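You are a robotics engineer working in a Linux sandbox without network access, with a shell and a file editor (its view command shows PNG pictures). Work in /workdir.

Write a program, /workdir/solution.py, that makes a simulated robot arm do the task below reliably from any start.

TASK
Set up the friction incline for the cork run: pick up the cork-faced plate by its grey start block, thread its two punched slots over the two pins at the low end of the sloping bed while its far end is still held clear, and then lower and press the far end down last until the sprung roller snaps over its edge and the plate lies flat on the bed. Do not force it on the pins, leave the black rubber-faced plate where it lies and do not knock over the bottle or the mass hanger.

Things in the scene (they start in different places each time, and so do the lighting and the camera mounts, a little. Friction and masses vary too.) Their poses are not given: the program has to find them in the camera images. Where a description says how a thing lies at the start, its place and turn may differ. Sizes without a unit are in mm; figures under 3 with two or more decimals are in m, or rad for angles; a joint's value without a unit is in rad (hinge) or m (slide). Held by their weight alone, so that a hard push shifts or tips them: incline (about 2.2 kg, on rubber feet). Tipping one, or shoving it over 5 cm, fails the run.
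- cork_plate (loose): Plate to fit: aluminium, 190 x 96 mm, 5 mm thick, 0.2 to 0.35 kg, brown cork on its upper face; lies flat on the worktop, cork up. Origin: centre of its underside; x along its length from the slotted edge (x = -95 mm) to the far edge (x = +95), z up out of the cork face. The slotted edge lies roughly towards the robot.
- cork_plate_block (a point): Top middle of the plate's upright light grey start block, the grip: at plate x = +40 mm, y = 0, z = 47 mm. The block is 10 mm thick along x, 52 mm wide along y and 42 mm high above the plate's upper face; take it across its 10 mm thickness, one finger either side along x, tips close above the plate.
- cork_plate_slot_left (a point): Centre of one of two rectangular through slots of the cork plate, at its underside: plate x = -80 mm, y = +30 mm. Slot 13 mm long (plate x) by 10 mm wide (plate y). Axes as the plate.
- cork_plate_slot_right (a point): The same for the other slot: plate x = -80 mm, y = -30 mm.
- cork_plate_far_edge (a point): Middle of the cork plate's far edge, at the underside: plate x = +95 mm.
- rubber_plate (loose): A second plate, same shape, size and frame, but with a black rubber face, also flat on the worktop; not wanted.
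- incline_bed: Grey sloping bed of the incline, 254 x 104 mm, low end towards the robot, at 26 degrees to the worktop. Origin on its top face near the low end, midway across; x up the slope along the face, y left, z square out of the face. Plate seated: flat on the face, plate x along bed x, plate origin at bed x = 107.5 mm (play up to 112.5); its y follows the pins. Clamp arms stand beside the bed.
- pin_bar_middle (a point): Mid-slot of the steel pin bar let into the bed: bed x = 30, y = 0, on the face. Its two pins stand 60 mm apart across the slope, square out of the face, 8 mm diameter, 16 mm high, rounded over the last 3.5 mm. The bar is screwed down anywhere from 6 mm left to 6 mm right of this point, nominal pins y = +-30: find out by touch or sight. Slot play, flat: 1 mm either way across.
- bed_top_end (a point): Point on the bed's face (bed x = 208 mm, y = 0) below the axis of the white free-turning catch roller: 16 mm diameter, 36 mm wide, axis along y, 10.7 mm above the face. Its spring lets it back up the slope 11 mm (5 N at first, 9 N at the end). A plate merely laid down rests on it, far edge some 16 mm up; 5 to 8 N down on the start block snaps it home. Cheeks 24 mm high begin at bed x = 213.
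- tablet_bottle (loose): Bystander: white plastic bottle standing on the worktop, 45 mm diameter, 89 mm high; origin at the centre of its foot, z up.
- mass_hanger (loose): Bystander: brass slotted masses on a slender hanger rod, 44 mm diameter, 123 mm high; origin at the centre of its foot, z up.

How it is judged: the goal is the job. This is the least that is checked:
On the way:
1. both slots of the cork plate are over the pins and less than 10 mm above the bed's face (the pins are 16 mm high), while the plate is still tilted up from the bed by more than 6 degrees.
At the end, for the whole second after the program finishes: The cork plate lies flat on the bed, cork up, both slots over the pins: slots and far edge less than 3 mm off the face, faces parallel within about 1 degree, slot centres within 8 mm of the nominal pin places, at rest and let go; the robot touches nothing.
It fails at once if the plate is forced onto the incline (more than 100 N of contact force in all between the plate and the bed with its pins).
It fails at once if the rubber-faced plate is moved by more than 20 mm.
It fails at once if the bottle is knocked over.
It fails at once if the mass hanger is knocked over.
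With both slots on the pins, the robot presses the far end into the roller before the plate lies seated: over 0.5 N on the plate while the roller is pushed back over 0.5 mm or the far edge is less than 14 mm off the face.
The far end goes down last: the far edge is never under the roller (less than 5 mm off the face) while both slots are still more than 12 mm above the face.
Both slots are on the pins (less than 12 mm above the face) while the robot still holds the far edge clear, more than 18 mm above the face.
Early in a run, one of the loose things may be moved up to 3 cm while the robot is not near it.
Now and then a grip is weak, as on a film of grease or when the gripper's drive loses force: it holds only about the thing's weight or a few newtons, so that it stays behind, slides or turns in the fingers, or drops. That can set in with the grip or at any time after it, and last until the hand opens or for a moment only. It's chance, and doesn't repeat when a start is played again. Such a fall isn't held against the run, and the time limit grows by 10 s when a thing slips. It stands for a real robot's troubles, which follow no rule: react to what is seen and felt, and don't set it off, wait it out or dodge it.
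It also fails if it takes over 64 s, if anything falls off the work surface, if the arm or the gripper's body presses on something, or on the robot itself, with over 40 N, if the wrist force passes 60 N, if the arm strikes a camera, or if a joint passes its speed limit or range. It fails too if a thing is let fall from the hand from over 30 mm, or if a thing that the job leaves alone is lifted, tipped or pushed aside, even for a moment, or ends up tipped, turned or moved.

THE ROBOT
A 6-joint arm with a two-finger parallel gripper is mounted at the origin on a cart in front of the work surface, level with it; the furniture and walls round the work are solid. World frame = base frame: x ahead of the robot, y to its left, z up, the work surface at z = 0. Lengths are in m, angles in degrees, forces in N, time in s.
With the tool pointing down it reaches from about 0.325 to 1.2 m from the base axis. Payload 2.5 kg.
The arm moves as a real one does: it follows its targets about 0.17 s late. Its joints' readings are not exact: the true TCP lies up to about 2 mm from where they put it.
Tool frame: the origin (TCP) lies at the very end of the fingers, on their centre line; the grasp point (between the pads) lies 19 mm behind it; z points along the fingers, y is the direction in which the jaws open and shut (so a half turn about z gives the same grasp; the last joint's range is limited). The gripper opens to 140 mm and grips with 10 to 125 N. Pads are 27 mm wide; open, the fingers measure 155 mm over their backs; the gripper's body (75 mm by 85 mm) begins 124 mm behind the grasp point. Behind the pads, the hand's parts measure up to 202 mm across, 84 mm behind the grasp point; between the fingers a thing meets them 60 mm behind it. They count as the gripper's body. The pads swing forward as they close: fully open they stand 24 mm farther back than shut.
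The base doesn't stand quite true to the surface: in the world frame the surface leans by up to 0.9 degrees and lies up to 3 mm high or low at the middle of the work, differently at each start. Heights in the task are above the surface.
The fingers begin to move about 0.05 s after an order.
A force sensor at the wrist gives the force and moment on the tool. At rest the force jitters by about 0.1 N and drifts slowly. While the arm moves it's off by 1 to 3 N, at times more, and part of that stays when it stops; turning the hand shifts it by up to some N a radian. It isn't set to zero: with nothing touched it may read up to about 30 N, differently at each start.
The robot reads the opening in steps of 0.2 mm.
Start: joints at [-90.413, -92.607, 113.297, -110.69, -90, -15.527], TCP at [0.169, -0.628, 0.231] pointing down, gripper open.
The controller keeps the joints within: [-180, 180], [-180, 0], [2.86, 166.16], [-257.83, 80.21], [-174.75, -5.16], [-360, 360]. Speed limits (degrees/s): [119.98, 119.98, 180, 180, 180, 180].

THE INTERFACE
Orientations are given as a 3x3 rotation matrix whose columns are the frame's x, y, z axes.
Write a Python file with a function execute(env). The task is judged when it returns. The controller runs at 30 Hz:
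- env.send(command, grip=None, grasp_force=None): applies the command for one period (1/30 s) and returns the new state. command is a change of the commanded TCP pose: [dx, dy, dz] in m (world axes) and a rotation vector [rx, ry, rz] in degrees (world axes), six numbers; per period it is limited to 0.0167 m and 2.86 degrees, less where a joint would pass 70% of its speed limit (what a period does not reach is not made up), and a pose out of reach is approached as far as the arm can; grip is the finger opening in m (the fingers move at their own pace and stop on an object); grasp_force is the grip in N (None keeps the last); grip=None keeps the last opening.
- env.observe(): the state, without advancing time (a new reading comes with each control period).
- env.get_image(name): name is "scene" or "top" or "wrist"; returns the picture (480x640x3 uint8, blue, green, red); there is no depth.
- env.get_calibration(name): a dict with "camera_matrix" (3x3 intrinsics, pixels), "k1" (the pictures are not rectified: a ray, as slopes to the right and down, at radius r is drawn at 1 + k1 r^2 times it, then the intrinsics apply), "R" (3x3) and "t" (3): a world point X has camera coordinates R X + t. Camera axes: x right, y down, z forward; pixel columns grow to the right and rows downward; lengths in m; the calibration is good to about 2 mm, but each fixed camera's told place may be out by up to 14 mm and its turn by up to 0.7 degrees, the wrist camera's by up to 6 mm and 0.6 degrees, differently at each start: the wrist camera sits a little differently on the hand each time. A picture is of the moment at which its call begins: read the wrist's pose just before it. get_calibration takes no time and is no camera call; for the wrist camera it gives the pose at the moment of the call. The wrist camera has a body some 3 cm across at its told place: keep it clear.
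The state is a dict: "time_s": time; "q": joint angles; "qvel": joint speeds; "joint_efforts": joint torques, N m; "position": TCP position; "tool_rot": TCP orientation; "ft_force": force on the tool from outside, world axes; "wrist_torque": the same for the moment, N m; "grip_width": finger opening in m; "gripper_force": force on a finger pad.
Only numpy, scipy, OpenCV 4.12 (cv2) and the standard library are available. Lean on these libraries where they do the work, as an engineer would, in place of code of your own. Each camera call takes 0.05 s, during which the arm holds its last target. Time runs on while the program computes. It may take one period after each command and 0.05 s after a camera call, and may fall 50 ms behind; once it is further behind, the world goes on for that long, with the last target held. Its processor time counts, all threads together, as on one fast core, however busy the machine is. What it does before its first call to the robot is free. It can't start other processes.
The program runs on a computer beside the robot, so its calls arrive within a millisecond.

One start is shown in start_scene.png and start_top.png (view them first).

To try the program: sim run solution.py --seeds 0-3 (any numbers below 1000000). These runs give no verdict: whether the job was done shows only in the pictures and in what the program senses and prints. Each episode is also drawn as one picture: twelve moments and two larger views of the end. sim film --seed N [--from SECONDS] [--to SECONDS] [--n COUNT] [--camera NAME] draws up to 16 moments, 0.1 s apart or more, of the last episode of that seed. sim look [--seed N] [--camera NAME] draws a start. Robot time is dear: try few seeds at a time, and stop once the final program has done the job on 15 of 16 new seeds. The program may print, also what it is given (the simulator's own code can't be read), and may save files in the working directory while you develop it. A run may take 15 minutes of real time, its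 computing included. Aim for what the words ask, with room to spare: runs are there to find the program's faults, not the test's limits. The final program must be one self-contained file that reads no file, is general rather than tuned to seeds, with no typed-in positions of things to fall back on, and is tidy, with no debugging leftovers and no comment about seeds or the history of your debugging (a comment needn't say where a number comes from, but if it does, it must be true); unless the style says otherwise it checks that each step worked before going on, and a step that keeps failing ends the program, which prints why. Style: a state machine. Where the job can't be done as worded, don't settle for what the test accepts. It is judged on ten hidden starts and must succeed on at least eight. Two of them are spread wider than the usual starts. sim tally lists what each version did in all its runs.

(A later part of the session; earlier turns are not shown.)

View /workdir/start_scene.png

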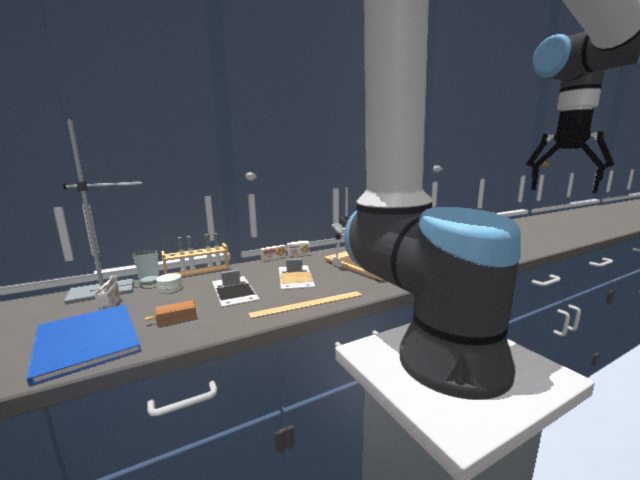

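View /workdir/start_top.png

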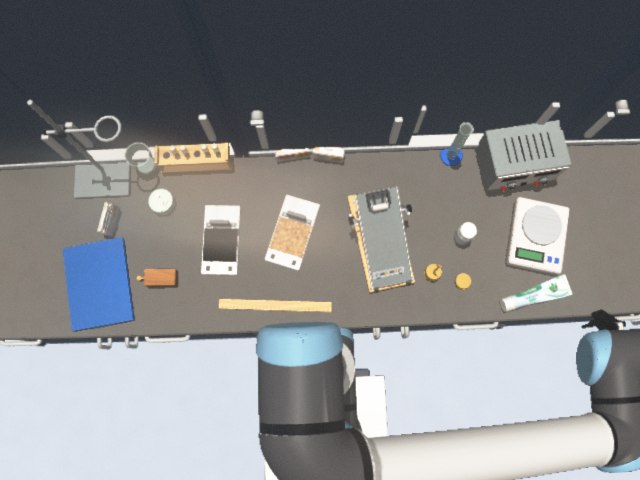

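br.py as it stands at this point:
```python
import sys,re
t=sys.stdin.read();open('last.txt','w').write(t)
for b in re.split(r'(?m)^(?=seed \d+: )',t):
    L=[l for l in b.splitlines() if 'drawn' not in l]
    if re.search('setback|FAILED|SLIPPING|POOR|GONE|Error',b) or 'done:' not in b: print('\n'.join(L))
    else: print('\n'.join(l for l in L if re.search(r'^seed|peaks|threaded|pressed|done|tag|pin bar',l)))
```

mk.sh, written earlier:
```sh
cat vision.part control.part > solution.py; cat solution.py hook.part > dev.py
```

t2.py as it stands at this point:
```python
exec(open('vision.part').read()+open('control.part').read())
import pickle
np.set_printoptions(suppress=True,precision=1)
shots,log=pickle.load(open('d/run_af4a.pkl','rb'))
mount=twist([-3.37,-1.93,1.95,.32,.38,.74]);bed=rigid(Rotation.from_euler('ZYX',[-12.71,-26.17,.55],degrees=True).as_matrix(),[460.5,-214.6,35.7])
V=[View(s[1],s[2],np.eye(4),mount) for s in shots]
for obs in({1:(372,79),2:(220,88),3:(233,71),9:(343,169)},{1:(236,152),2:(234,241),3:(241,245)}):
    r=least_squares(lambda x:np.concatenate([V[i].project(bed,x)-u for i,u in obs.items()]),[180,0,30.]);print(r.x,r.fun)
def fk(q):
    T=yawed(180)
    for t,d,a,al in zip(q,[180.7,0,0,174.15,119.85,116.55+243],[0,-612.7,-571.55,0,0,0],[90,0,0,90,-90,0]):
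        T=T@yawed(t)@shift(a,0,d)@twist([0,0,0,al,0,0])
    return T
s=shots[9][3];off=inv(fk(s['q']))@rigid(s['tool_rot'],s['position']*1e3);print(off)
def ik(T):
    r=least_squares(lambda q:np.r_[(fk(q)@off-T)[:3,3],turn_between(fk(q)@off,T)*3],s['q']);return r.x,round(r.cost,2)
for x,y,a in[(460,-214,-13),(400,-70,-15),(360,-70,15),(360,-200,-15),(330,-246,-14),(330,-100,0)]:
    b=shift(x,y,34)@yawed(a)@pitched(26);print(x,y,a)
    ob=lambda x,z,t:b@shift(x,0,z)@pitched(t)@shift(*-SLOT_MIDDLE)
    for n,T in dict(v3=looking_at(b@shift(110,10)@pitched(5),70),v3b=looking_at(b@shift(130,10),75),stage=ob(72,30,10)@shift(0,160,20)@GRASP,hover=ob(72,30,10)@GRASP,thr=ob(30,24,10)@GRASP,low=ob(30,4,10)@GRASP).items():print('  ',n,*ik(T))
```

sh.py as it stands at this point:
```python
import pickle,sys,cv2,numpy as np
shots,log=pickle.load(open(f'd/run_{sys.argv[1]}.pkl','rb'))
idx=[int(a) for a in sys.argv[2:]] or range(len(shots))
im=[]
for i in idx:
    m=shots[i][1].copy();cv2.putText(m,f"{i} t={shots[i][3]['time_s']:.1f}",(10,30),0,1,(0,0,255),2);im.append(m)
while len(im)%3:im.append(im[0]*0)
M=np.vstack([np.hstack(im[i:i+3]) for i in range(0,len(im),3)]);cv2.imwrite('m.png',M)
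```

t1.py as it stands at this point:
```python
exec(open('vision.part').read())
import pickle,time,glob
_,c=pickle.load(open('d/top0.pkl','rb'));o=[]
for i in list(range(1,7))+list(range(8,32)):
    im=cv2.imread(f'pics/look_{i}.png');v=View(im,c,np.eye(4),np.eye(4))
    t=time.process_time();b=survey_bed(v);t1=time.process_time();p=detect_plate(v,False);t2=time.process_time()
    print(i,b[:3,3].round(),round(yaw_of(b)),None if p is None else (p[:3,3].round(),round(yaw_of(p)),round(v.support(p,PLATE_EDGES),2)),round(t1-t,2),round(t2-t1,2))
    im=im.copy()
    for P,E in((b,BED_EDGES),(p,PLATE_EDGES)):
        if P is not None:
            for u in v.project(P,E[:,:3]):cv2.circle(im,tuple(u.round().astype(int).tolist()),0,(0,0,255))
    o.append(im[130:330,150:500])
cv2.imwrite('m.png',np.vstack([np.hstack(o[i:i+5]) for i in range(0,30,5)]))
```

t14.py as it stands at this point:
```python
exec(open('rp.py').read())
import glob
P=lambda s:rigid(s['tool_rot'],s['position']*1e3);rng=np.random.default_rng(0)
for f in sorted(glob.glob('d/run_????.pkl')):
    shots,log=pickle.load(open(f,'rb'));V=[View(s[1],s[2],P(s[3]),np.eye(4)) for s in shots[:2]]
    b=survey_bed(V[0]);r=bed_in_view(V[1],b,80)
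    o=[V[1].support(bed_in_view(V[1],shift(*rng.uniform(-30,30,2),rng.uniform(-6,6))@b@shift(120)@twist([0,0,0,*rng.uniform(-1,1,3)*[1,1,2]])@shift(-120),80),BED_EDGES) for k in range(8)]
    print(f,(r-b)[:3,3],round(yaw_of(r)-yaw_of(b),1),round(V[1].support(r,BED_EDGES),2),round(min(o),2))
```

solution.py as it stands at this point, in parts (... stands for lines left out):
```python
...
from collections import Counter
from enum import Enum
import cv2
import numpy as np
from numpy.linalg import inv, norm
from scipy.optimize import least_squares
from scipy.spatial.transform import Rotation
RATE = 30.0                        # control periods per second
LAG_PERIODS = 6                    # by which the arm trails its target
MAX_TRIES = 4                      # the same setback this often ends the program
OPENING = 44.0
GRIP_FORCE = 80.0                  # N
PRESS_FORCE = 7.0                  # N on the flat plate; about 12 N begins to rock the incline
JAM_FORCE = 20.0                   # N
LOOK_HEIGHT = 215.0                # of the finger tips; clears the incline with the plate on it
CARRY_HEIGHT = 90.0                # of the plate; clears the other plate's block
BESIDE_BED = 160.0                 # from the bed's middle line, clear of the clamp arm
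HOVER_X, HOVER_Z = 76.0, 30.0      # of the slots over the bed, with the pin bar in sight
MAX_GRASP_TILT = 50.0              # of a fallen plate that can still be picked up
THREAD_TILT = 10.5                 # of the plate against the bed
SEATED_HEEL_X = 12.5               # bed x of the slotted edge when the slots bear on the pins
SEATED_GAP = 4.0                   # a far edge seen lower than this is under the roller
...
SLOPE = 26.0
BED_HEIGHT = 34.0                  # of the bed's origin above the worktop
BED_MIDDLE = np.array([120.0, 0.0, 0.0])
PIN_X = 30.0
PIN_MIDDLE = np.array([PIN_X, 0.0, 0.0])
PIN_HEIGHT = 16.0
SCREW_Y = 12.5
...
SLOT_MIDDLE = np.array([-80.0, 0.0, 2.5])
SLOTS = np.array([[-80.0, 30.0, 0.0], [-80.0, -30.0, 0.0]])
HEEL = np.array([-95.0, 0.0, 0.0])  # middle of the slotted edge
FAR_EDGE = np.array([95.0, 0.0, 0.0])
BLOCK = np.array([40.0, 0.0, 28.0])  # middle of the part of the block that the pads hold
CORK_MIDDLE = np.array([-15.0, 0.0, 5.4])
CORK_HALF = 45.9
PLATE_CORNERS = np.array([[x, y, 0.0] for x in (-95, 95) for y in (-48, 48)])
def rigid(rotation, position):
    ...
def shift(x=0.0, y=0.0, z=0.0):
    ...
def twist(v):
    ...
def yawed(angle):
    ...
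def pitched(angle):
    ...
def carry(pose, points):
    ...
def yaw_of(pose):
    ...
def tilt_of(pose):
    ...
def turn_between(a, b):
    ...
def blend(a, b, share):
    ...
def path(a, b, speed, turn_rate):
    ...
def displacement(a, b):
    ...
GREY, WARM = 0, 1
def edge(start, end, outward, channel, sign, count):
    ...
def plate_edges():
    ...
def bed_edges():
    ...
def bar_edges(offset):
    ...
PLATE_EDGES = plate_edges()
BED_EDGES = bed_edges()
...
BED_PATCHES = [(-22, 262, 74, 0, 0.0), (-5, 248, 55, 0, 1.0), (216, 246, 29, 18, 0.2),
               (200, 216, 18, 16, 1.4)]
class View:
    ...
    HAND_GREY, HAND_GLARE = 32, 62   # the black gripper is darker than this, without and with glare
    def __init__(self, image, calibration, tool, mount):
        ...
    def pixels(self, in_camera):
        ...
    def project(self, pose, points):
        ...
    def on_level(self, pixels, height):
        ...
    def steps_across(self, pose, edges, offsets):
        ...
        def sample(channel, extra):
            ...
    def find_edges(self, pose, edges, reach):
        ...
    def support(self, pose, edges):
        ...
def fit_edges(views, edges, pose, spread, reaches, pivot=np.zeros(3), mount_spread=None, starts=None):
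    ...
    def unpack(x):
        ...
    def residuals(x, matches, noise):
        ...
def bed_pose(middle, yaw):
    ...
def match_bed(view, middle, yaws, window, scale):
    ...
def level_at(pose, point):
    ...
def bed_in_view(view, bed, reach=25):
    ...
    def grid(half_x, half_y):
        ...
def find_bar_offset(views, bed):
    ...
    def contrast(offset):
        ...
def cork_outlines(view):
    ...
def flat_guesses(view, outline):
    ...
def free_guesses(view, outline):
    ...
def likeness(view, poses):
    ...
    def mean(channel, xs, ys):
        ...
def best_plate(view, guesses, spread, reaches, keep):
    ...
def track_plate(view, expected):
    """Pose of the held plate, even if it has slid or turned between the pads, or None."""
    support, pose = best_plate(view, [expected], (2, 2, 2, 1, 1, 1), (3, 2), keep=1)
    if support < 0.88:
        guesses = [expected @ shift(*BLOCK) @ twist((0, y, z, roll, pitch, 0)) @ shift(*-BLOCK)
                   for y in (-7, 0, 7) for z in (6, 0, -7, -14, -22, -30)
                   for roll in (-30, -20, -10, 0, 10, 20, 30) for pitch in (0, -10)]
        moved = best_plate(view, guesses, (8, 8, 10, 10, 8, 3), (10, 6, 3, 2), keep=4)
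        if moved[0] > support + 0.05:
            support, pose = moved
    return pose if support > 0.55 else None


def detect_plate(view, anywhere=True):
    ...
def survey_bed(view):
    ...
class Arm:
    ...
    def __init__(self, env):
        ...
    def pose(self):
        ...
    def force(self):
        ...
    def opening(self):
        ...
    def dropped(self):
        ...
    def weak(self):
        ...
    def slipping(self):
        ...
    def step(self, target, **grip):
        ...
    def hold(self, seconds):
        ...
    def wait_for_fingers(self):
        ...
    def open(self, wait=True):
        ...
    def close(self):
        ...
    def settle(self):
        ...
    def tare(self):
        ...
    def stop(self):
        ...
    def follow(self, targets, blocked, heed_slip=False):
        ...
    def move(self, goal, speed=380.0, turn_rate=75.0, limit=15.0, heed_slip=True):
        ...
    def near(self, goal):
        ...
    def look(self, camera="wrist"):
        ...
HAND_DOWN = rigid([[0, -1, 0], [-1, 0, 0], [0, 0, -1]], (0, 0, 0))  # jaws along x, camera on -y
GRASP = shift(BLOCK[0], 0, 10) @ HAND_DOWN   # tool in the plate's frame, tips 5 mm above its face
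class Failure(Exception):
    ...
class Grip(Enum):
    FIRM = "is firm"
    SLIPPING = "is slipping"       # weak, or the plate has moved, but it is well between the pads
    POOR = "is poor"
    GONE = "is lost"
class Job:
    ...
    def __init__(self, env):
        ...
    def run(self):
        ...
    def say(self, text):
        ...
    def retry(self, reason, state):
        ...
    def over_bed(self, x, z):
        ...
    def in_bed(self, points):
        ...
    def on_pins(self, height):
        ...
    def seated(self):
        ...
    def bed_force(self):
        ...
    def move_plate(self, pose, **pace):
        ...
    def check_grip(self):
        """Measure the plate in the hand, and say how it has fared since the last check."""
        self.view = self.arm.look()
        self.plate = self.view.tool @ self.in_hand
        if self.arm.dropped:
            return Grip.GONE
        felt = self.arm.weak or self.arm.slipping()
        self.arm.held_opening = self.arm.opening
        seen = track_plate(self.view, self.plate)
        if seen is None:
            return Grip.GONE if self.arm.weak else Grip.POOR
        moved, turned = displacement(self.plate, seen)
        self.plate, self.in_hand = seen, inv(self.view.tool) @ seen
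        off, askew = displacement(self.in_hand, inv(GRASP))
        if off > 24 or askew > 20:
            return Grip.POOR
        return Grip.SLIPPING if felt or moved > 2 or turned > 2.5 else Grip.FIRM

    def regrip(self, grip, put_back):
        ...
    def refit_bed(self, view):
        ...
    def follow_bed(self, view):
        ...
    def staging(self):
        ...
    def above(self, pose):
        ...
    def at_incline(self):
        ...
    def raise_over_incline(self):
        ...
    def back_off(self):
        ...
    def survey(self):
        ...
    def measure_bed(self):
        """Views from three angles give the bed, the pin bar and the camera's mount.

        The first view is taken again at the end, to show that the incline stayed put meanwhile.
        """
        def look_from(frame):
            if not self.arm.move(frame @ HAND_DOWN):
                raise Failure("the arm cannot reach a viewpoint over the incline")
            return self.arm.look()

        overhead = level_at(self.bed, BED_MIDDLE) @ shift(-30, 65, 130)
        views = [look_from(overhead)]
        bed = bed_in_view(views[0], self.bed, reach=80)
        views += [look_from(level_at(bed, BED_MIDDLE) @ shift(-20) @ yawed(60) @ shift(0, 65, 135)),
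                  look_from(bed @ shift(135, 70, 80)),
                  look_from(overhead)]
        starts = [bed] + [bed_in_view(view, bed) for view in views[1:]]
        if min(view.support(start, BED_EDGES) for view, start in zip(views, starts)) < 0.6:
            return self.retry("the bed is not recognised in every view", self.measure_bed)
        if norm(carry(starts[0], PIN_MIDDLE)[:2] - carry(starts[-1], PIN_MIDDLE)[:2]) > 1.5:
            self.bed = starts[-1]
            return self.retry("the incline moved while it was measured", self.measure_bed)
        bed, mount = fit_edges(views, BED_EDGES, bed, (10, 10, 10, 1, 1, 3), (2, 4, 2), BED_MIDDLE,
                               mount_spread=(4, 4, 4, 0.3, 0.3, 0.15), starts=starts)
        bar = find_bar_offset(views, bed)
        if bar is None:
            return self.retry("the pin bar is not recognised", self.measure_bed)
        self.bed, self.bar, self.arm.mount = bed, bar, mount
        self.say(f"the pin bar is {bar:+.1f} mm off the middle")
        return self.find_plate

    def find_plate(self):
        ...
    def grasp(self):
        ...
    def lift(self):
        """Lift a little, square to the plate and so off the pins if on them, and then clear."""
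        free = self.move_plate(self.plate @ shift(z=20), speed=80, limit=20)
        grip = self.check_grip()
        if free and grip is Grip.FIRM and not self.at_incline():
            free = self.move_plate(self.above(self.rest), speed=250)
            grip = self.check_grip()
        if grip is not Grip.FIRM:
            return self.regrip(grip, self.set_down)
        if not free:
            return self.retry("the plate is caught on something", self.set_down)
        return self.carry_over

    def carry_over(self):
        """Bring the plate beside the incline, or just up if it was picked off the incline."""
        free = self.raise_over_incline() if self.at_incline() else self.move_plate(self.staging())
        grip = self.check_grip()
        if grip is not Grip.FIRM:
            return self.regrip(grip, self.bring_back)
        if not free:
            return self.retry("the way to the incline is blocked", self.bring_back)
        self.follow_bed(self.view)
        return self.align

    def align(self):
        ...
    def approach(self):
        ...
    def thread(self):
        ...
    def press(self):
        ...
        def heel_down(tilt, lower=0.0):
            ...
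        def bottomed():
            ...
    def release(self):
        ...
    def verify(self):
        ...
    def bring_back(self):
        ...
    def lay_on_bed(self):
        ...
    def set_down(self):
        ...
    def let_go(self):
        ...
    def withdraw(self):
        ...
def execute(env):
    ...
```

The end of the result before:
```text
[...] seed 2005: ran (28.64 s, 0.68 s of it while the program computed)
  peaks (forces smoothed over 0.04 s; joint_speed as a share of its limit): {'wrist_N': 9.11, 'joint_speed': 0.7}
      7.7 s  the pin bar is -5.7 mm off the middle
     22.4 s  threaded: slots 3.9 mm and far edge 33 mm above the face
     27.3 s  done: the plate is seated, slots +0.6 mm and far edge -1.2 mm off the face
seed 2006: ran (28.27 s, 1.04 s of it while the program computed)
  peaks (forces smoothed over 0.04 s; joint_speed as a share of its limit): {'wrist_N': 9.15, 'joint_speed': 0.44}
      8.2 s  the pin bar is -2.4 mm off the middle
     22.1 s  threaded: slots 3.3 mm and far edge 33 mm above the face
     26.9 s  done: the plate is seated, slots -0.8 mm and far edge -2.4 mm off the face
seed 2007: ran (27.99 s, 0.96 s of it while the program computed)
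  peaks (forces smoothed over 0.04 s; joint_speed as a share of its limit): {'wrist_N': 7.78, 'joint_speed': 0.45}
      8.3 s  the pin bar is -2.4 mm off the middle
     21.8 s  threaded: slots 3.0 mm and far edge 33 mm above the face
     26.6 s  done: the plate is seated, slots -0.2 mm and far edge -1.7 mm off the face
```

```bash
cd /workdir; grep drawn last.txt | head -8; cat > t15.py <<'E'
exec(open('rp.py').read())
P=lambda s:rigid(s['tool_rot'],s['position']*1e3);rng=np.random.default_rng(1)
shots,log=pickle.load(open('d/run_30cc.pkl','rb'));V=[View(s[1],s[2],P(s[3]),np.eye(4)) for s in shots[:2]]
b=survey_bed(V[0]);r=bed_in_view(V[1],b,80);print((r-b)[:3,3],yaw_of(r)-yaw_of(b))
for k in range(16):
    a=rng.uniform(-1,1,3)*[1,1,3];q=bed_in_view(V[1],shift(*rng.uniform(-30,30,2),rng.uniform(-6,6))@b@shift(120)@twist([0,0,0,*a])@shift(-120),80);print(a,round(V[1].support(q,BED_EDGES),2),(q-r)[:3,3],round(V[1].support(bed_in_view(V[1],q),BED_EDGES),2))
E
python3 t15.py; python3 - <<'E'
import cv2,re,numpy as np
f=re.findall(r'picture: (\S+)',open('/workdir/last.txt').read())
im=[cv2.imread(x)[790:1010,150:540] for x in f]
cv2.imwrite('/workdir/m.png',cv2.resize(np.vstack([np.hstack(im[i:i+2]) for i in range(0,8,2)]),None,fx=2,fy=2,interpolation=cv2.INTER_CUBIC))
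E
```

View /workdir/m.png

```text
seed 2000 drawn, picture: /workdir/pics/film_50_2000.png
seed 2001 drawn, picture: /workdir/pics/film_50_2001.png
seed 2002 drawn, picture: /workdir/pics/film_50_2002.png
seed 2003 drawn, picture: /workdir/pics/film_50_2003.png
seed 2004 drawn, picture: /workdir/pics/film_50_2004.png
seed 2005 drawn, picture: /workdir/pics/film_50_2005.png
seed 2006 drawn, picture: /workdir/pics/film_50_2006.png
seed 2007 drawn, picture: /workdir/pics/film_50_2007.png
[-2.29  3.58  3.91] -4.330365206845176
[ 0.02  0.9  -2.14] 0.97 [-0.02 -0.01  0.05] 0.97
[ 0.66 -0.18  0.3 ] 0.97 [-0.   -0.02  0.01] 0.97
[-0.34  0.58 -1.18] 0.97 [-0.02  0.01  0.05] 0.97
[-0.59 -0.48  1.5 ] 0.97 [-0.01  0.01  0.03] 0.97
[0.92 0.45 0.25] 0.97 [-0.01 -0.05  0.05] 0.97
[ 0.03 -0.77  0.74] 0.97 [-0.   -0.01  0.01] 0.97
[-0.92  0.06 -0.24] 0.97 [-0.02  0.03  0.06] 0.97
[ 0.19 -0.48  2.04] 0.97 [ 0.01 -0.01  0.05] 0.97
[-0.7   0.64  1.1 ] 0.97 [-0.02  0.02  0.06] 0.97
[-0.62 -0.84  2.13] 0.45 [-0.14 -1.8  -2.58] 0.97
[-0.45 -0.99  0.87] 0.97 [ 0.    0.01 -0.02] 0.97
[-0.57  0.28  1.83] 0.97 [-0.02  0.01  0.04] 0.97
[ 0.79 -0.15  0.54] 0.97 [-0.01 -0.03  0.03] 0.97
[0.65 0.77 0.96] 0.97 [-0.01 -0.02  0.02] 0.97
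[ 0.66 -0.87  1.95] 0.49 [-0.11 -1.54 -2.43] 0.97
[ 0.38 -0.64 -0.62] 0.97 [ 0.   -0.02 -0.01] 0.97
```

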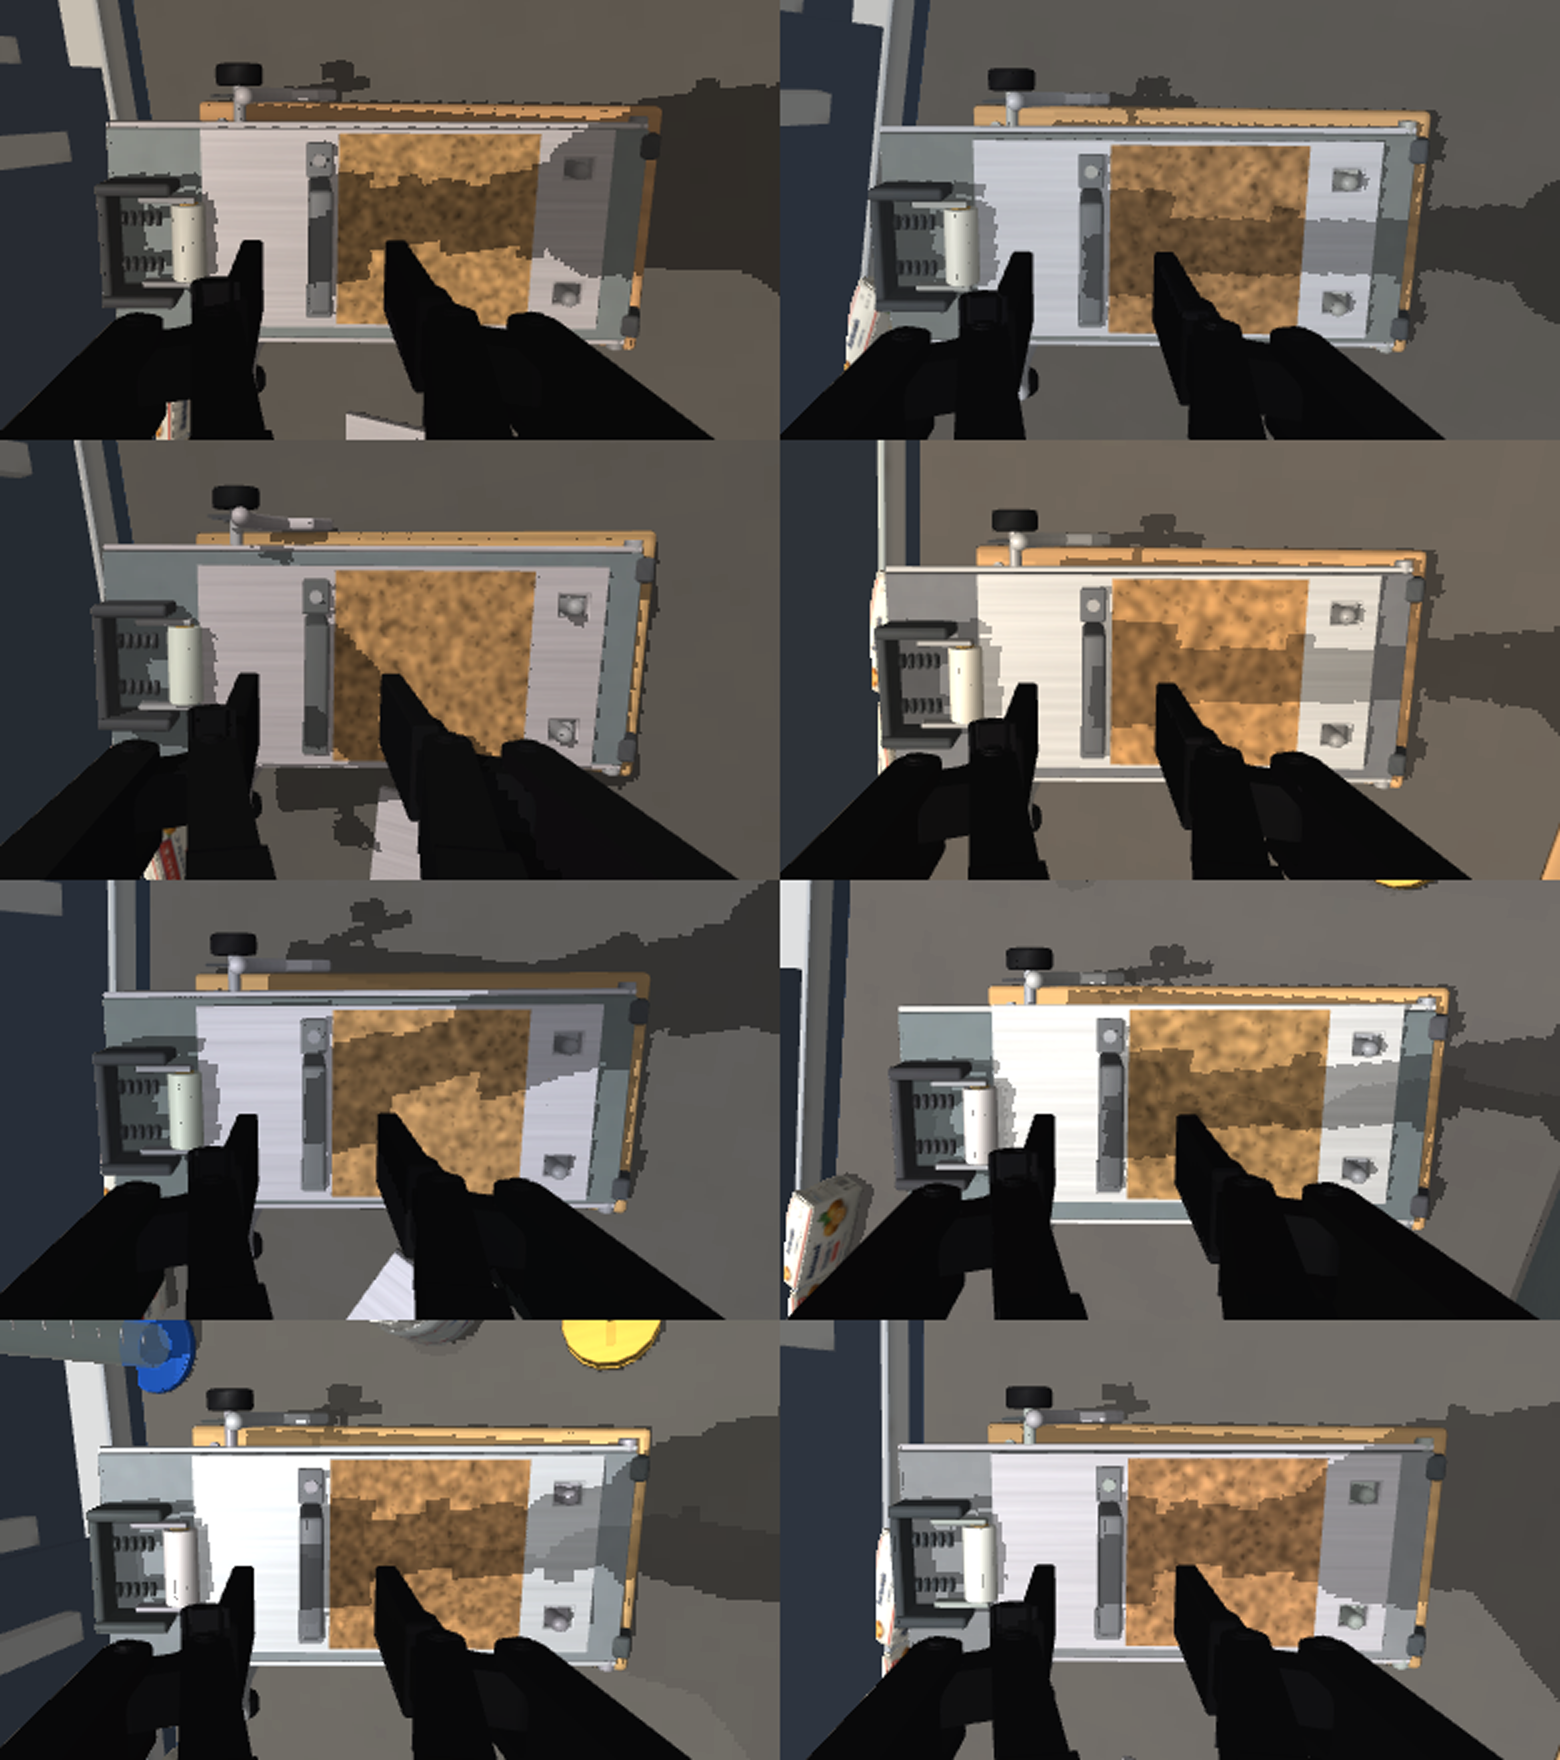

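```bash
cd /workdir; python3 - <<'E'
c=open('control.part').read()
a='''        bed = bed_in_view(views[0], self.bed, reach=80)
'''
assert a in c
c=c.replace(a,a+'''        bed = bed_in_view(views[0], bed)   # a rough heading can take two passes
''')
open('control.part','w').write(c)
E
sh mk.sh; md5sum solution.py; sim run solution.py --seeds 3000-3007 | python3 br.py; cp last.txt l1.txt
```

```text
ad5f3af795e2ede95cedde9a93b29f8f  solution.py

seed 3000: ran (33.17 s, 0.98 s of it while the program computed)
  peaks (forces smoothed over 0.04 s; joint_speed as a share of its limit): {'wrist_N': 9.23, 'joint_speed': 0.47}
  printed:
      0.0 s  survey
      0.1 s  measure_bed
      8.2 s  the pin bar is -2.6 mm off the middle
      8.2 s  find_plate
      9.8 s  grasp
     12.4 s  lift
     14.0 s  setback: the grip is lost
     14.0 s  let_go
     15.3 s  find_plate
     16.8 s  grasp
     19.4 s  lift
     21.0 s  carry_over
     22.3 s  align
     23.9 s  approach
     25.1 s  thread
     27.1 s  threaded: slots 2.7 mm and far edge 33 mm above the face
     27.1 s  press
     30.5 s  release
     31.8 s  verify
     31.8 s  done: the plate is seated, slots -0.2 mm and far edge -2.0 mm off the face
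seed 3001: ran (26.46 s, 0.89 s of it while the program computed)
  peaks (forces smoothed over 0.04 s; joint_speed as a share of its limit): {'wrist_N': 11.27, 'joint_speed': 0.44}
      8.5 s  the pin bar is +5.2 mm off the middle
     20.3 s  threaded: slots 2.7 mm and far edge 33 mm above the face
     25.1 s  done: the plate is seated, slots -0.4 mm and far edge -1.4 mm off the face
seed 3002: ran (59.8 s, 0.45 s of it while the program computed)
  peaks (forces smoothed over 0.04 s; joint_speed as a share of its limit): {'wrist_N': 19.36, 'joint_speed': 0.59}
  printed:
      0.0 s  survey
      0.1 s  measure_bed
      7.4 s  the pin bar is -3.9 mm off the middle
      7.4 s  find_plate
      9.7 s  grasp
     12.3 s  lift
     13.9 s  carry_over
     15.8 s  setback: the grip is slipping
     15.8 s  bring_back
     17.8 s  set_down
     21.0 s  let_go
     22.2 s  find_plate
     23.9 s  grasp
     26.6 s  lift
     28.2 s  carry_over
     30.0 s  setback: the grip is slipping
     30.0 s  bring_back
     32.1 s  set_down
     35.2 s  let_go
     36.4 s  find_plate
     38.1 s  grasp
     40.8 s  lift
     42.4 s  carry_over
     44.2 s  setback: the grip is slipping
     44.2 s  bring_back
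     46.3 s  set_down
     49.4 s  let_go
     50.6 s  find_plate
     52.3 s  grasp
     55.0 s  lift
     56.6 s  carry_over
     58.5 s  FAILED: the grip is slipping, 4 times
seed 3003: ran (31.74 s, 1.48 s of it while the program computed)
  peaks (forces smoothed over 0.04 s; joint_speed as a share of its limit): {'wrist_N': 11.44, 'joint_speed': 0.48}
  printed:
      0.0 s  survey
      0.1 s  measure_bed
      8.5 s  setback: the incline moved while it was measured
      8.5 s  measure_bed
     13.8 s  the pin bar is -4.0 mm off the middle
     13.8 s  find_plate
     15.2 s  grasp
     17.8 s  lift
     19.5 s  carry_over
     20.7 s  align
     22.3 s  approach
     23.6 s  thread
     25.7 s  threaded: slots 2.4 mm and far edge 32 mm above the face
     25.7 s  press
     29.0 s  release
     30.4 s  verify
     30.4 s  done: the plate is seated, slots -0.3 mm and far edge -2.2 mm off the face
seed 3004: ran (28.32 s, 0.82 s of it while the program computed)
  peaks (forces smoothed over 0.04 s; joint_speed as a share of its limit): {'wrist_N': 8.36, 'joint_speed': 0.46}
      8.0 s  the pin bar is -2.8 mm off the middle
     22.4 s  threaded: slots 2.6 mm and far edge 32 mm above the face
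     27.0 s  done: the plate is seated, slots -0.6 mm and far edge -2.0 mm off the face
seed 3005: ran (26.32 s, 0.88 s of it while the program computed)
  peaks (forces smoothed over 0.04 s; joint_speed as a share of its limit): {'wrist_N': 9.11, 'joint_speed': 0.44}
      8.6 s  the pin bar is +3.7 mm off the middle
     20.2 s  threaded: slots 2.4 mm and far edge 32 mm above the face
     25.0 s  done: the plate is seated, slots -0.6 mm and far edge -1.1 mm off the face
seed 3006: ran (26.57 s, 1.01 s of it while the program computed)
  peaks (forces smoothed over 0.04 s; joint_speed as a share of its limit): {'wrist_N': 7.96, 'joint_speed': 0.45}
      8.6 s  the pin bar is -4.9 mm off the middle
     20.6 s  threaded: slots 2.6 mm and far edge 33 mm above the face
     25.2 s  done: the plate is seated, slots +0.1 mm and far edge -0.4 mm off the face
seed 3007: ran (32.52 s, 0.69 s of it while the program computed)
  peaks (forces smoothed over 0.04 s; joint_speed as a share of its limit): {'wrist_N': 10.73, 'joint_speed': 0.66}
  printed:
      0.0 s  survey
      0.1 s  measure_bed
      7.6 s  the pin bar is -1.5 mm off the middle
      7.6 s  find_plate
      9.5 s  grasp
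     12.1 s  lift
     12.5 s  setback: the grip is slipping
     12.5 s  set_down
     12.5 s  let_go
     13.8 s  find_plate
     15.4 s  grasp
     18.1 s  lift
     19.7 s  carry_over
     21.2 s  align
     22.8 s  approach
     24.1 s  thread
     26.2 s  threaded: slots 2.8 mm and far edge 33 mm above the face
     26.2 s  press
     29.8 s  release
     31.2 s  verify
     31.2 s  done: the plate is seated, slots -0.1 mm and far edge -0.5 mm off the face
8 run
```

```bash
cd /workdir; cp dev.py dv.py; echo "MAX_TRIES=1" >> dv.py; sim run dv.py --seeds 3002 | tee o.txt | tail -12; tag=$(grep -oP 'tag \K\w+' o.txt); cat > t16.py <<'E'
exec(open('rp.py').read())
shots,log=pickle.load(open(f'd/run_{sys.argv[1]}.pkl','rb'));P=lambda s:rigid(s['tool_rot'],s['position']*1e3)
V=[View(s[1],s[2],P(s[3]),np.eye(4)) for s in shots]
p=track_plate(V[-2],V[-2].tool@inv(GRASP));e=V[-1].tool@inv(V[-2].tool)@p;q=track_plate(V[-1],e)
print(displacement(e,q),V[-1].support(e,PLATE_EDGES),V[-1].support(q,PLATE_EDGES),best_plate(V[-1],[e],(2,2,2,1,1,1),(3,2),1)[0])
cv2.imwrite('m.png',np.vstack([overlay(V[-1],x,PLATE_EDGES,3,(200,160,380,200)) for x in(e,q)]))
E
python3 t16.py $tag
```

View /workdir/m.png

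```text
      7.7 s  find_plate
     10.0 s  grasp
             12.6 FIRM [ 0.1  0.4 -0.8] [-0.1  0.4 -0.6] sup 0.98 w 7.6 gf 80 slot [100.7 518.6 -91.2] far -160.7 F [ 1.5 -0.2  4. ]
     12.6 s  lift
             13.4 FIRM [ 0.4  0.4 -1.2] [ 0.2  0.  -0.6] sup 1.00 w 7.6 gf 79 slot [109.2 518.4 -74.5] far -143.1 F [-1.4 -0.1 -1.9]
             14.2 FIRM [ 0.4  0.3 -1.1] [ 0.2  0.  -0.6] sup 1.00 w 7.6 gf 79 slot [140.7 517.6 -11. ] far -79.8 F [-1.4 -0.2 -2.3]
     14.2 s  carry_over
             16.1 SLIPPING [1.  0.1 0.9] [-0.3 -0.4 -0.5] sup 0.91 w 7.6 gf 80 slot [ 72.9 156.   51. ] far 84.1 F [-1.3 -0.1 -2.2]
     16.1 s  FAILED: the grip is slipping, 1 times
    tag 5f0b max q3 151.6 end 16.1
seed 3002 drawn, picture: /workdir/pics/film_59_3002.png
1 run
(np.float64(2.345167677480136), np.float64(0.62458350617802)) 0.9444444444444444 0.9133858267716536 0.9133858267716536
```

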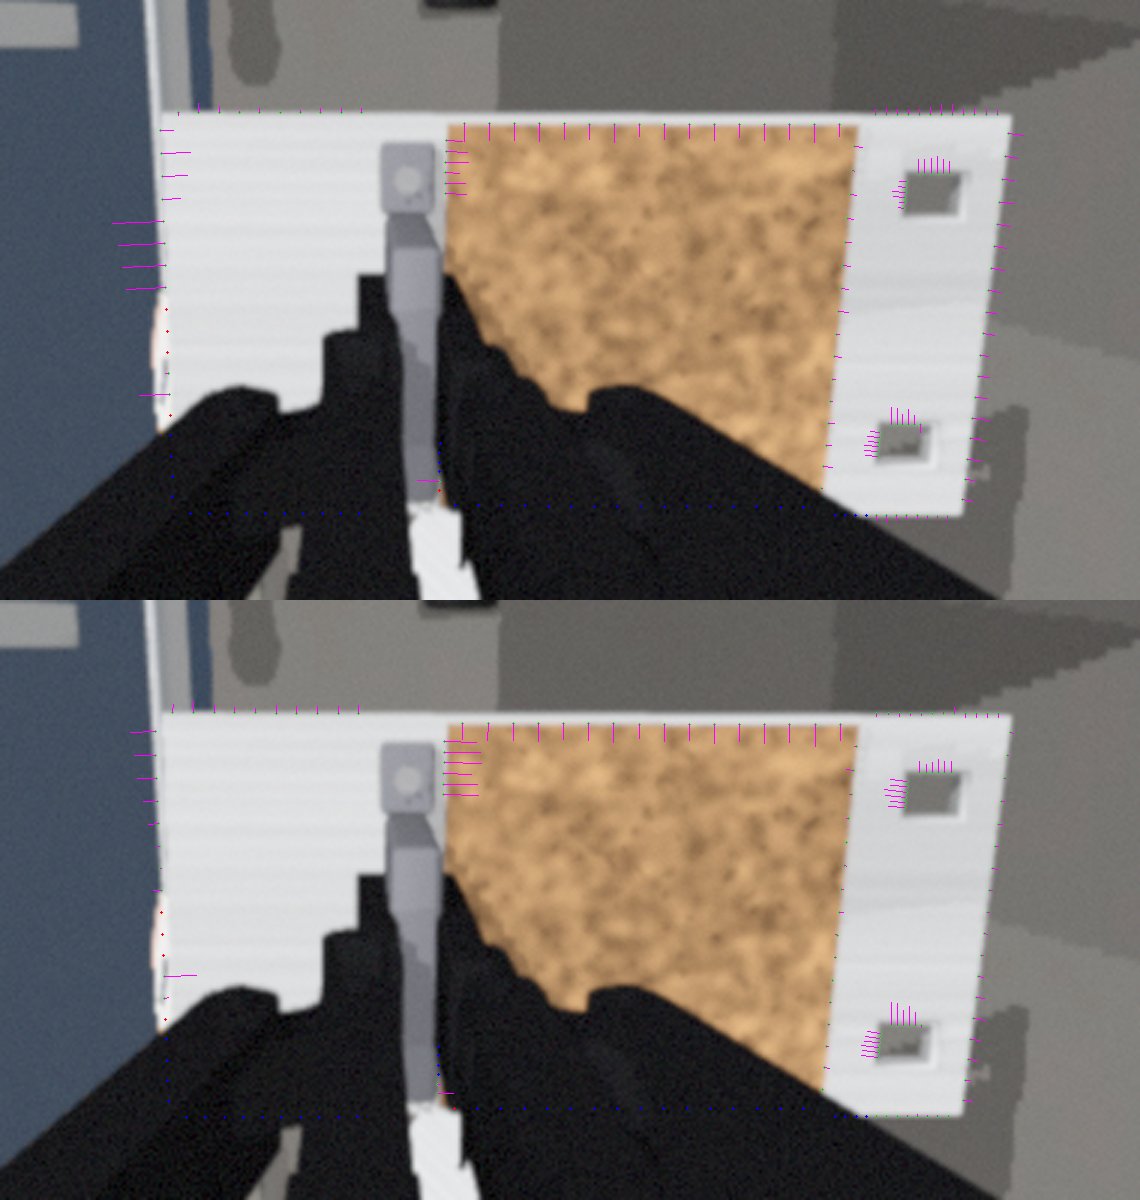

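```bash
cd /workdir; python3 - <<'E'
c=open('control.part').read()
def rep(a,b):
    global c
    assert c.count(a)==1,a
    c=c.replace(a,b)
rep("moved > 2 or turned > 2.5","moved > 4 or turned > 3.5")
rep('''        if grip is not Grip.FIRM:
            return self.regrip(grip, self.bring_back)
        if not free:
            return self.retry("the way to''','''        holds_on = grip is Grip.SLIPPING and free and not self.arm.weak
        if grip is not Grip.FIRM and not holds_on:
            return self.regrip(grip, self.bring_back)
        if not free:
            return self.retry("the way to''')
open('control.part','w').write(c)
v=open('vision.part').read()
a='''(3, 2), keep=1)
    if support < 0.88:'''
assert a in v
v=v.replace(a,'''(3, 2), keep=1)
    unmoved = view.support(expected, PLATE_EDGES)
    if unmoved > support + 0.02:   # the fit was drawn off by an edge in the background
        support, pose = unmoved, expected
    if support < 0.88:''')
open('vision.part','w').write(v)
E
sh mk.sh; python3 t16.py 5f0b
cat > t17.py <<'E'
exec(open('rp.py').read())
import glob
P=lambda s:rigid(s['tool_rot'],s['position']*1e3)
for f in sorted(glob.glob('d/run_????.pkl')):
    shots,log=pickle.load(open(f,'rb'));ih=None;o=[]
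    for s in shots:
        if s[0]=='wrist' and .0074<s[3]['grip_width']<.008:
            v=View(s[1],s[2],P(s[3]),np.eye(4));p=track_plate(v,v.tool@(inv(GRASP) if ih is None else ih))
            if p is None:o.append('None');continue
            n=inv(v.tool)@p
            if ih is not None:o.append('%.1f/%.1f'%displacement(ih,n))
            ih=n
        else: ih=None
    print(f[6:10],*o)
E
python3 t17.py; md5sum solution.py; sim run solution.py --seeds 3002 | python3 br.py;  sim run solution.py --seeds 4000-4007 | python3 br.py; cp last.txt l1.txt
```

```text
(np.float64(0.0), np.float64(0.0)) 0.9444444444444444 0.9444444444444444 0.9133858267716536
06c2 0.1/0.1 0.1/0.1 0.3/0.2 0.2/0.2 0.3/0.3 0.4/0.1 0.5/0.2 0.1/0.1 0.2/0.8 0.4/0.2
1527 0.1/0.2 0.1/0.0 0.3/0.1 0.7/0.3 0.4/0.2 0.3/0.6 0.7/0.5
1775 0.1/0.3 0.1/0.2 0.1/0.2 0.2/0.4 0.5/0.3 0.3/0.3 0.5/0.2 0.2/0.6 0.2/0.2
30cc 2.2/0.9 0.3/0.2 0.1/0.4 0.1/0.1 0.1/0.0 0.3/0.8 0.8/0.5
3eb1 0.1/0.3 0.0/0.0 0.3/0.1 0.2/0.1 0.1/0.1 0.2/0.8 0.2/0.1
3fb3 0.1/0.4 0.0/0.1 0.1/0.4 0.1/0.0 0.3/0.4 0.2/0.1 0.2/0.1 0.2/0.7 0.2/0.2
5f0b 0.1/0.5 0.1/0.0 0.0/0.0
821c 0.1/0.3 0.1/0.1 0.5/0.1 0.6/0.2 0.2/0.1 0.4/0.9 1.5/0.7
871b 0.1/0.3 0.1/0.1 0.7/0.4 0.6/0.3 0.2/0.1 0.3/0.6 0.1/0.7
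94da 0.1/0.4 0.1/0.1 0.3/0.3 0.4/0.2 0.3/0.2 0.2/0.2 0.3/0.2 0.4/0.1 0.4/0.7 0.0/0.0
9926 0.2/0.5 0.1/0.3 0.2/0.3 0.3/0.1 0.2/0.2 0.3/0.3 0.1/0.1 0.3/0.2 0.4/0.1 0.2/0.6 0.6/0.5
a897 0.2/0.5 0.1/0.0 0.2/0.2 0.2/0.1 0.7/0.3 0.2/0.7 0.4/0.5
ad08 0.1/0.1 0.2/0.2 0.3/0.2 0.1/0.1 0.1/0.1 0.3/0.2 0.4/0.1 0.3/0.5 0.1/0.2
ad43 0.2/0.1 0.2/0.1 0.4/0.4 0.3/0.1 0.1/0.0 0.4/0.7 0.4/0.3
ad83 0.1/0.3 0.1/0.3 0.1/0.1 0.4/0.1 0.1/0.3 0.1/0.1 0.4/0.1 0.4/0.1 0.2/0.1 0.3/1.0
b5e6 0.2/0.4 0.1/0.0 0.2/0.3 0.4/0.1 0.3/0.1 0.2/0.7 0.1/0.1
be4a 0.1/0.6 0.0/0.0 0.2/0.2 0.2/0.2 0.2/0.1 0.2/0.6 0.4/0.5
c385 0.1/0.1 0.1/0.0 0.2/0.2 0.2/0.1 0.3/0.2 0.2/0.7 0.5/0.2
d90f 0.3/0.3 0.0/0.0 0.3/0.3 0.2/0.0 0.2/0.1 0.1/0.7
db45 0.2/0.5 0.1/0.2 0.2/0.1 0.2/0.1 0.1/0.1 0.3/0.9 0.5/0.3
f46a 0.1/0.4 0.1/0.1 0.4/0.3 0.4/0.2 0.4/0.3 0.4/0.5 0.3/0.2
55fd76ecd8a06687288cf4f7c4294de8  solution.py

seed 3002: ran (27.57 s, 1.2 s of it while the program computed)
  peaks (forces smoothed over 0.04 s; joint_speed as a share of its limit): {'wrist_N': 12.54, 'joint_speed': 0.59}
      8.0 s  the pin bar is -3.9 mm off the middle
     21.4 s  threaded: slots 2.4 mm and far edge 33 mm above the face
     26.2 s  done: the plate is seated, slots -0.7 mm and far edge -2.4 mm off the face

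seed 4000: ran (28.98 s, 1.48 s of it while the program computed)
  peaks (forces smoothed over 0.04 s; joint_speed as a share of its limit): {'wrist_N': 8.18, 'joint_speed': 0.69}
      8.3 s  the pin bar is -3.4 mm off the middle
     22.8 s  threaded: slots 3.6 mm and far edge 34 mm above the face
     27.6 s  done: the plate is seated, slots +0.2 mm and far edge -1.5 mm off the face
seed 4001: ran (27.09 s, 0.99 s of it while the program computed)
  peaks (forces smoothed over 0.04 s; joint_speed as a share of its limit): {'wrist_N': 9.95, 'joint_speed': 0.46}
      8.6 s  the pin bar is -5.9 mm off the middle
     21.0 s  threaded: slots 3.6 mm and far edge 34 mm above the face
     25.7 s  done: the plate is seated, slots +0.8 mm and far edge -0.1 mm off the face
seed 4002: ran (32.2 s, 1.07 s of it while the program computed)
  peaks (forces smoothed over 0.04 s; joint_speed as a share of its limit): {'wrist_N': 9.65, 'joint_speed': 0.46}
  printed:
      0.0 s  survey
      0.1 s  measure_bed
      8.0 s  setback: the incline moved while it was measured
      8.0 s  measure_bed
     13.2 s  the pin bar is -5.6 mm off the middle
     13.2 s  find_plate
     15.3 s  grasp
     17.9 s  lift
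     19.5 s  carry_over
     21.3 s  align
     22.9 s  approach
     24.1 s  thread
     26.2 s  threaded: slots 2.3 mm and far edge 33 mm above the face
     26.2 s  press
     29.5 s  release
     30.9 s  verify
     30.9 s  done: the plate is seated, slots +0.3 mm and far edge -1.3 mm off the face
seed 4003: ran (32.57 s, 1.07 s of it while the program computed)
  peaks (forces smoothed over 0.04 s; joint_speed as a share of its limit): {'wrist_N': 9.96, 'joint_speed': 0.59}
  printed:
      0.0 s  survey
      0.1 s  measure_bed
      8.2 s  setback: the incline moved while it was measured
      8.2 s  measure_bed
     13.3 s  the pin bar is +0.7 mm off the middle
     13.3 s  find_plate
     15.5 s  grasp
     18.1 s  lift
     19.7 s  carry_over
     21.4 s  align
     23.0 s  approach
     24.3 s  thread
     26.3 s  threaded: slots 3.3 mm and far edge 33 mm above the face
     26.3 s  press
     29.9 s  release
     31.2 s  verify
     31.2 s  done: the plate is seated, slots +0.4 mm and far edge -2.3 mm off the face
seed 4004: ran (26.67 s, 0.71 s of it while the program computed)
  peaks (forces smoothed over 0.04 s; joint_speed as a share of its limit): {'wrist_N': 6.99, 'joint_speed': 0.47}
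      8.0 s  the pin bar is -4.4 mm off the middle
     20.4 s  threaded: slots 3.3 mm and far edge 33 mm above the face
     25.3 s  done: the plate is seated, slots +0.5 mm and far edge -1.0 mm off the face
seed 4005: ran (26.54 s, 1.31 s of it while the program computed)
  peaks (forces smoothed over 0.04 s; joint_speed as a share of its limit): {'wrist_N': 10.02, 'joint_speed': 0.47}
      8.8 s  the pin bar is +5.1 mm off the middle
     20.5 s  threaded: slots 2.3 mm and far edge 32 mm above the face
     25.1 s  done: the plate is seated, slots -0.6 mm and far edge -2.1 mm off the face
seed 4006: ran (35.36 s, 1.04 s of it while the program computed)
  peaks (forces smoothed over 0.04 s; joint_speed as a share of its limit): {'wrist_N': 13.92, 'joint_speed': 0.48}
  printed:
      0.0 s  survey
      0.1 s  measure_bed
      8.5 s  the pin bar is +5.1 mm off the middle
      8.5 s  find_plate
      9.9 s  grasp
     12.5 s  lift
     13.8 s  setback: the grip is slipping
     13.8 s  set_down
     15.8 s  let_go
     17.0 s  find_plate
     18.7 s  grasp
     21.3 s  lift
     22.9 s  carry_over
     24.2 s  align
     25.7 s  approach
     27.1 s  thread
     29.0 s  threaded: slots 3.2 mm and far edge 32 mm above the face
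     29.0 s  press
     32.7 s  release
     34.0 s  verify
     34.0 s  done: the plate is seated, slots -0.1 mm and far edge -0.6 mm off the face
seed 4007: ran (65.13 s, 1.72 s of it while the program computed)
  peaks (forces smoothed over 0.04 s; joint_speed as a share of its limit): {'wrist_N': 22.95, 'joint_speed': 0.45}
  printed:
      0.0 s  survey
      0.1 s  measure_bed
      8.6 s  the pin bar is -3.6 mm off the middle
      8.6 s  find_plate
     10.1 s  grasp
     12.7 s  lift
     14.3 s  carry_over
     15.4 s  setback: the way to the incline is blocked
     15.4 s  bring_back
     16.6 s  set_down
     19.6 s  let_go
     20.8 s  find_plate
     22.5 s  grasp
     25.1 s  lift
     26.9 s  carry_over
     28.1 s  align
     29.8 s  approach
     31.1 s  thread
     33.1 s  threaded: slots 3.2 mm and far edge 33 mm above the face
     33.1 s  press
     36.9 s  release
     38.3 s  verify
     38.3 s  setback: the plate is not seated after release
     38.3 s  find_plate
     40.1 s  grasp
     42.8 s  lift
     43.4 s  setback: the plate is caught on something
     43.4 s  set_down
     43.4 s  let_go
     44.7 s  find_plate
     46.4 s  grasp
     49.0 s  lift
     49.6 s  setback: the plate is caught on something
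     49.6 s  set_down
     49.6 s  let_go
     51.0 s  find_plate
     52.7 s  grasp
     55.4 s  lift
     56.0 s  setback: the plate is caught on something
     56.0 s  set_down
     57.5 s  let_go
     58.7 s  find_plate
     60.5 s  grasp
     63.1 s  lift
     63.7 s  FAILED: the plate is caught on something, 4 times
8 run
```

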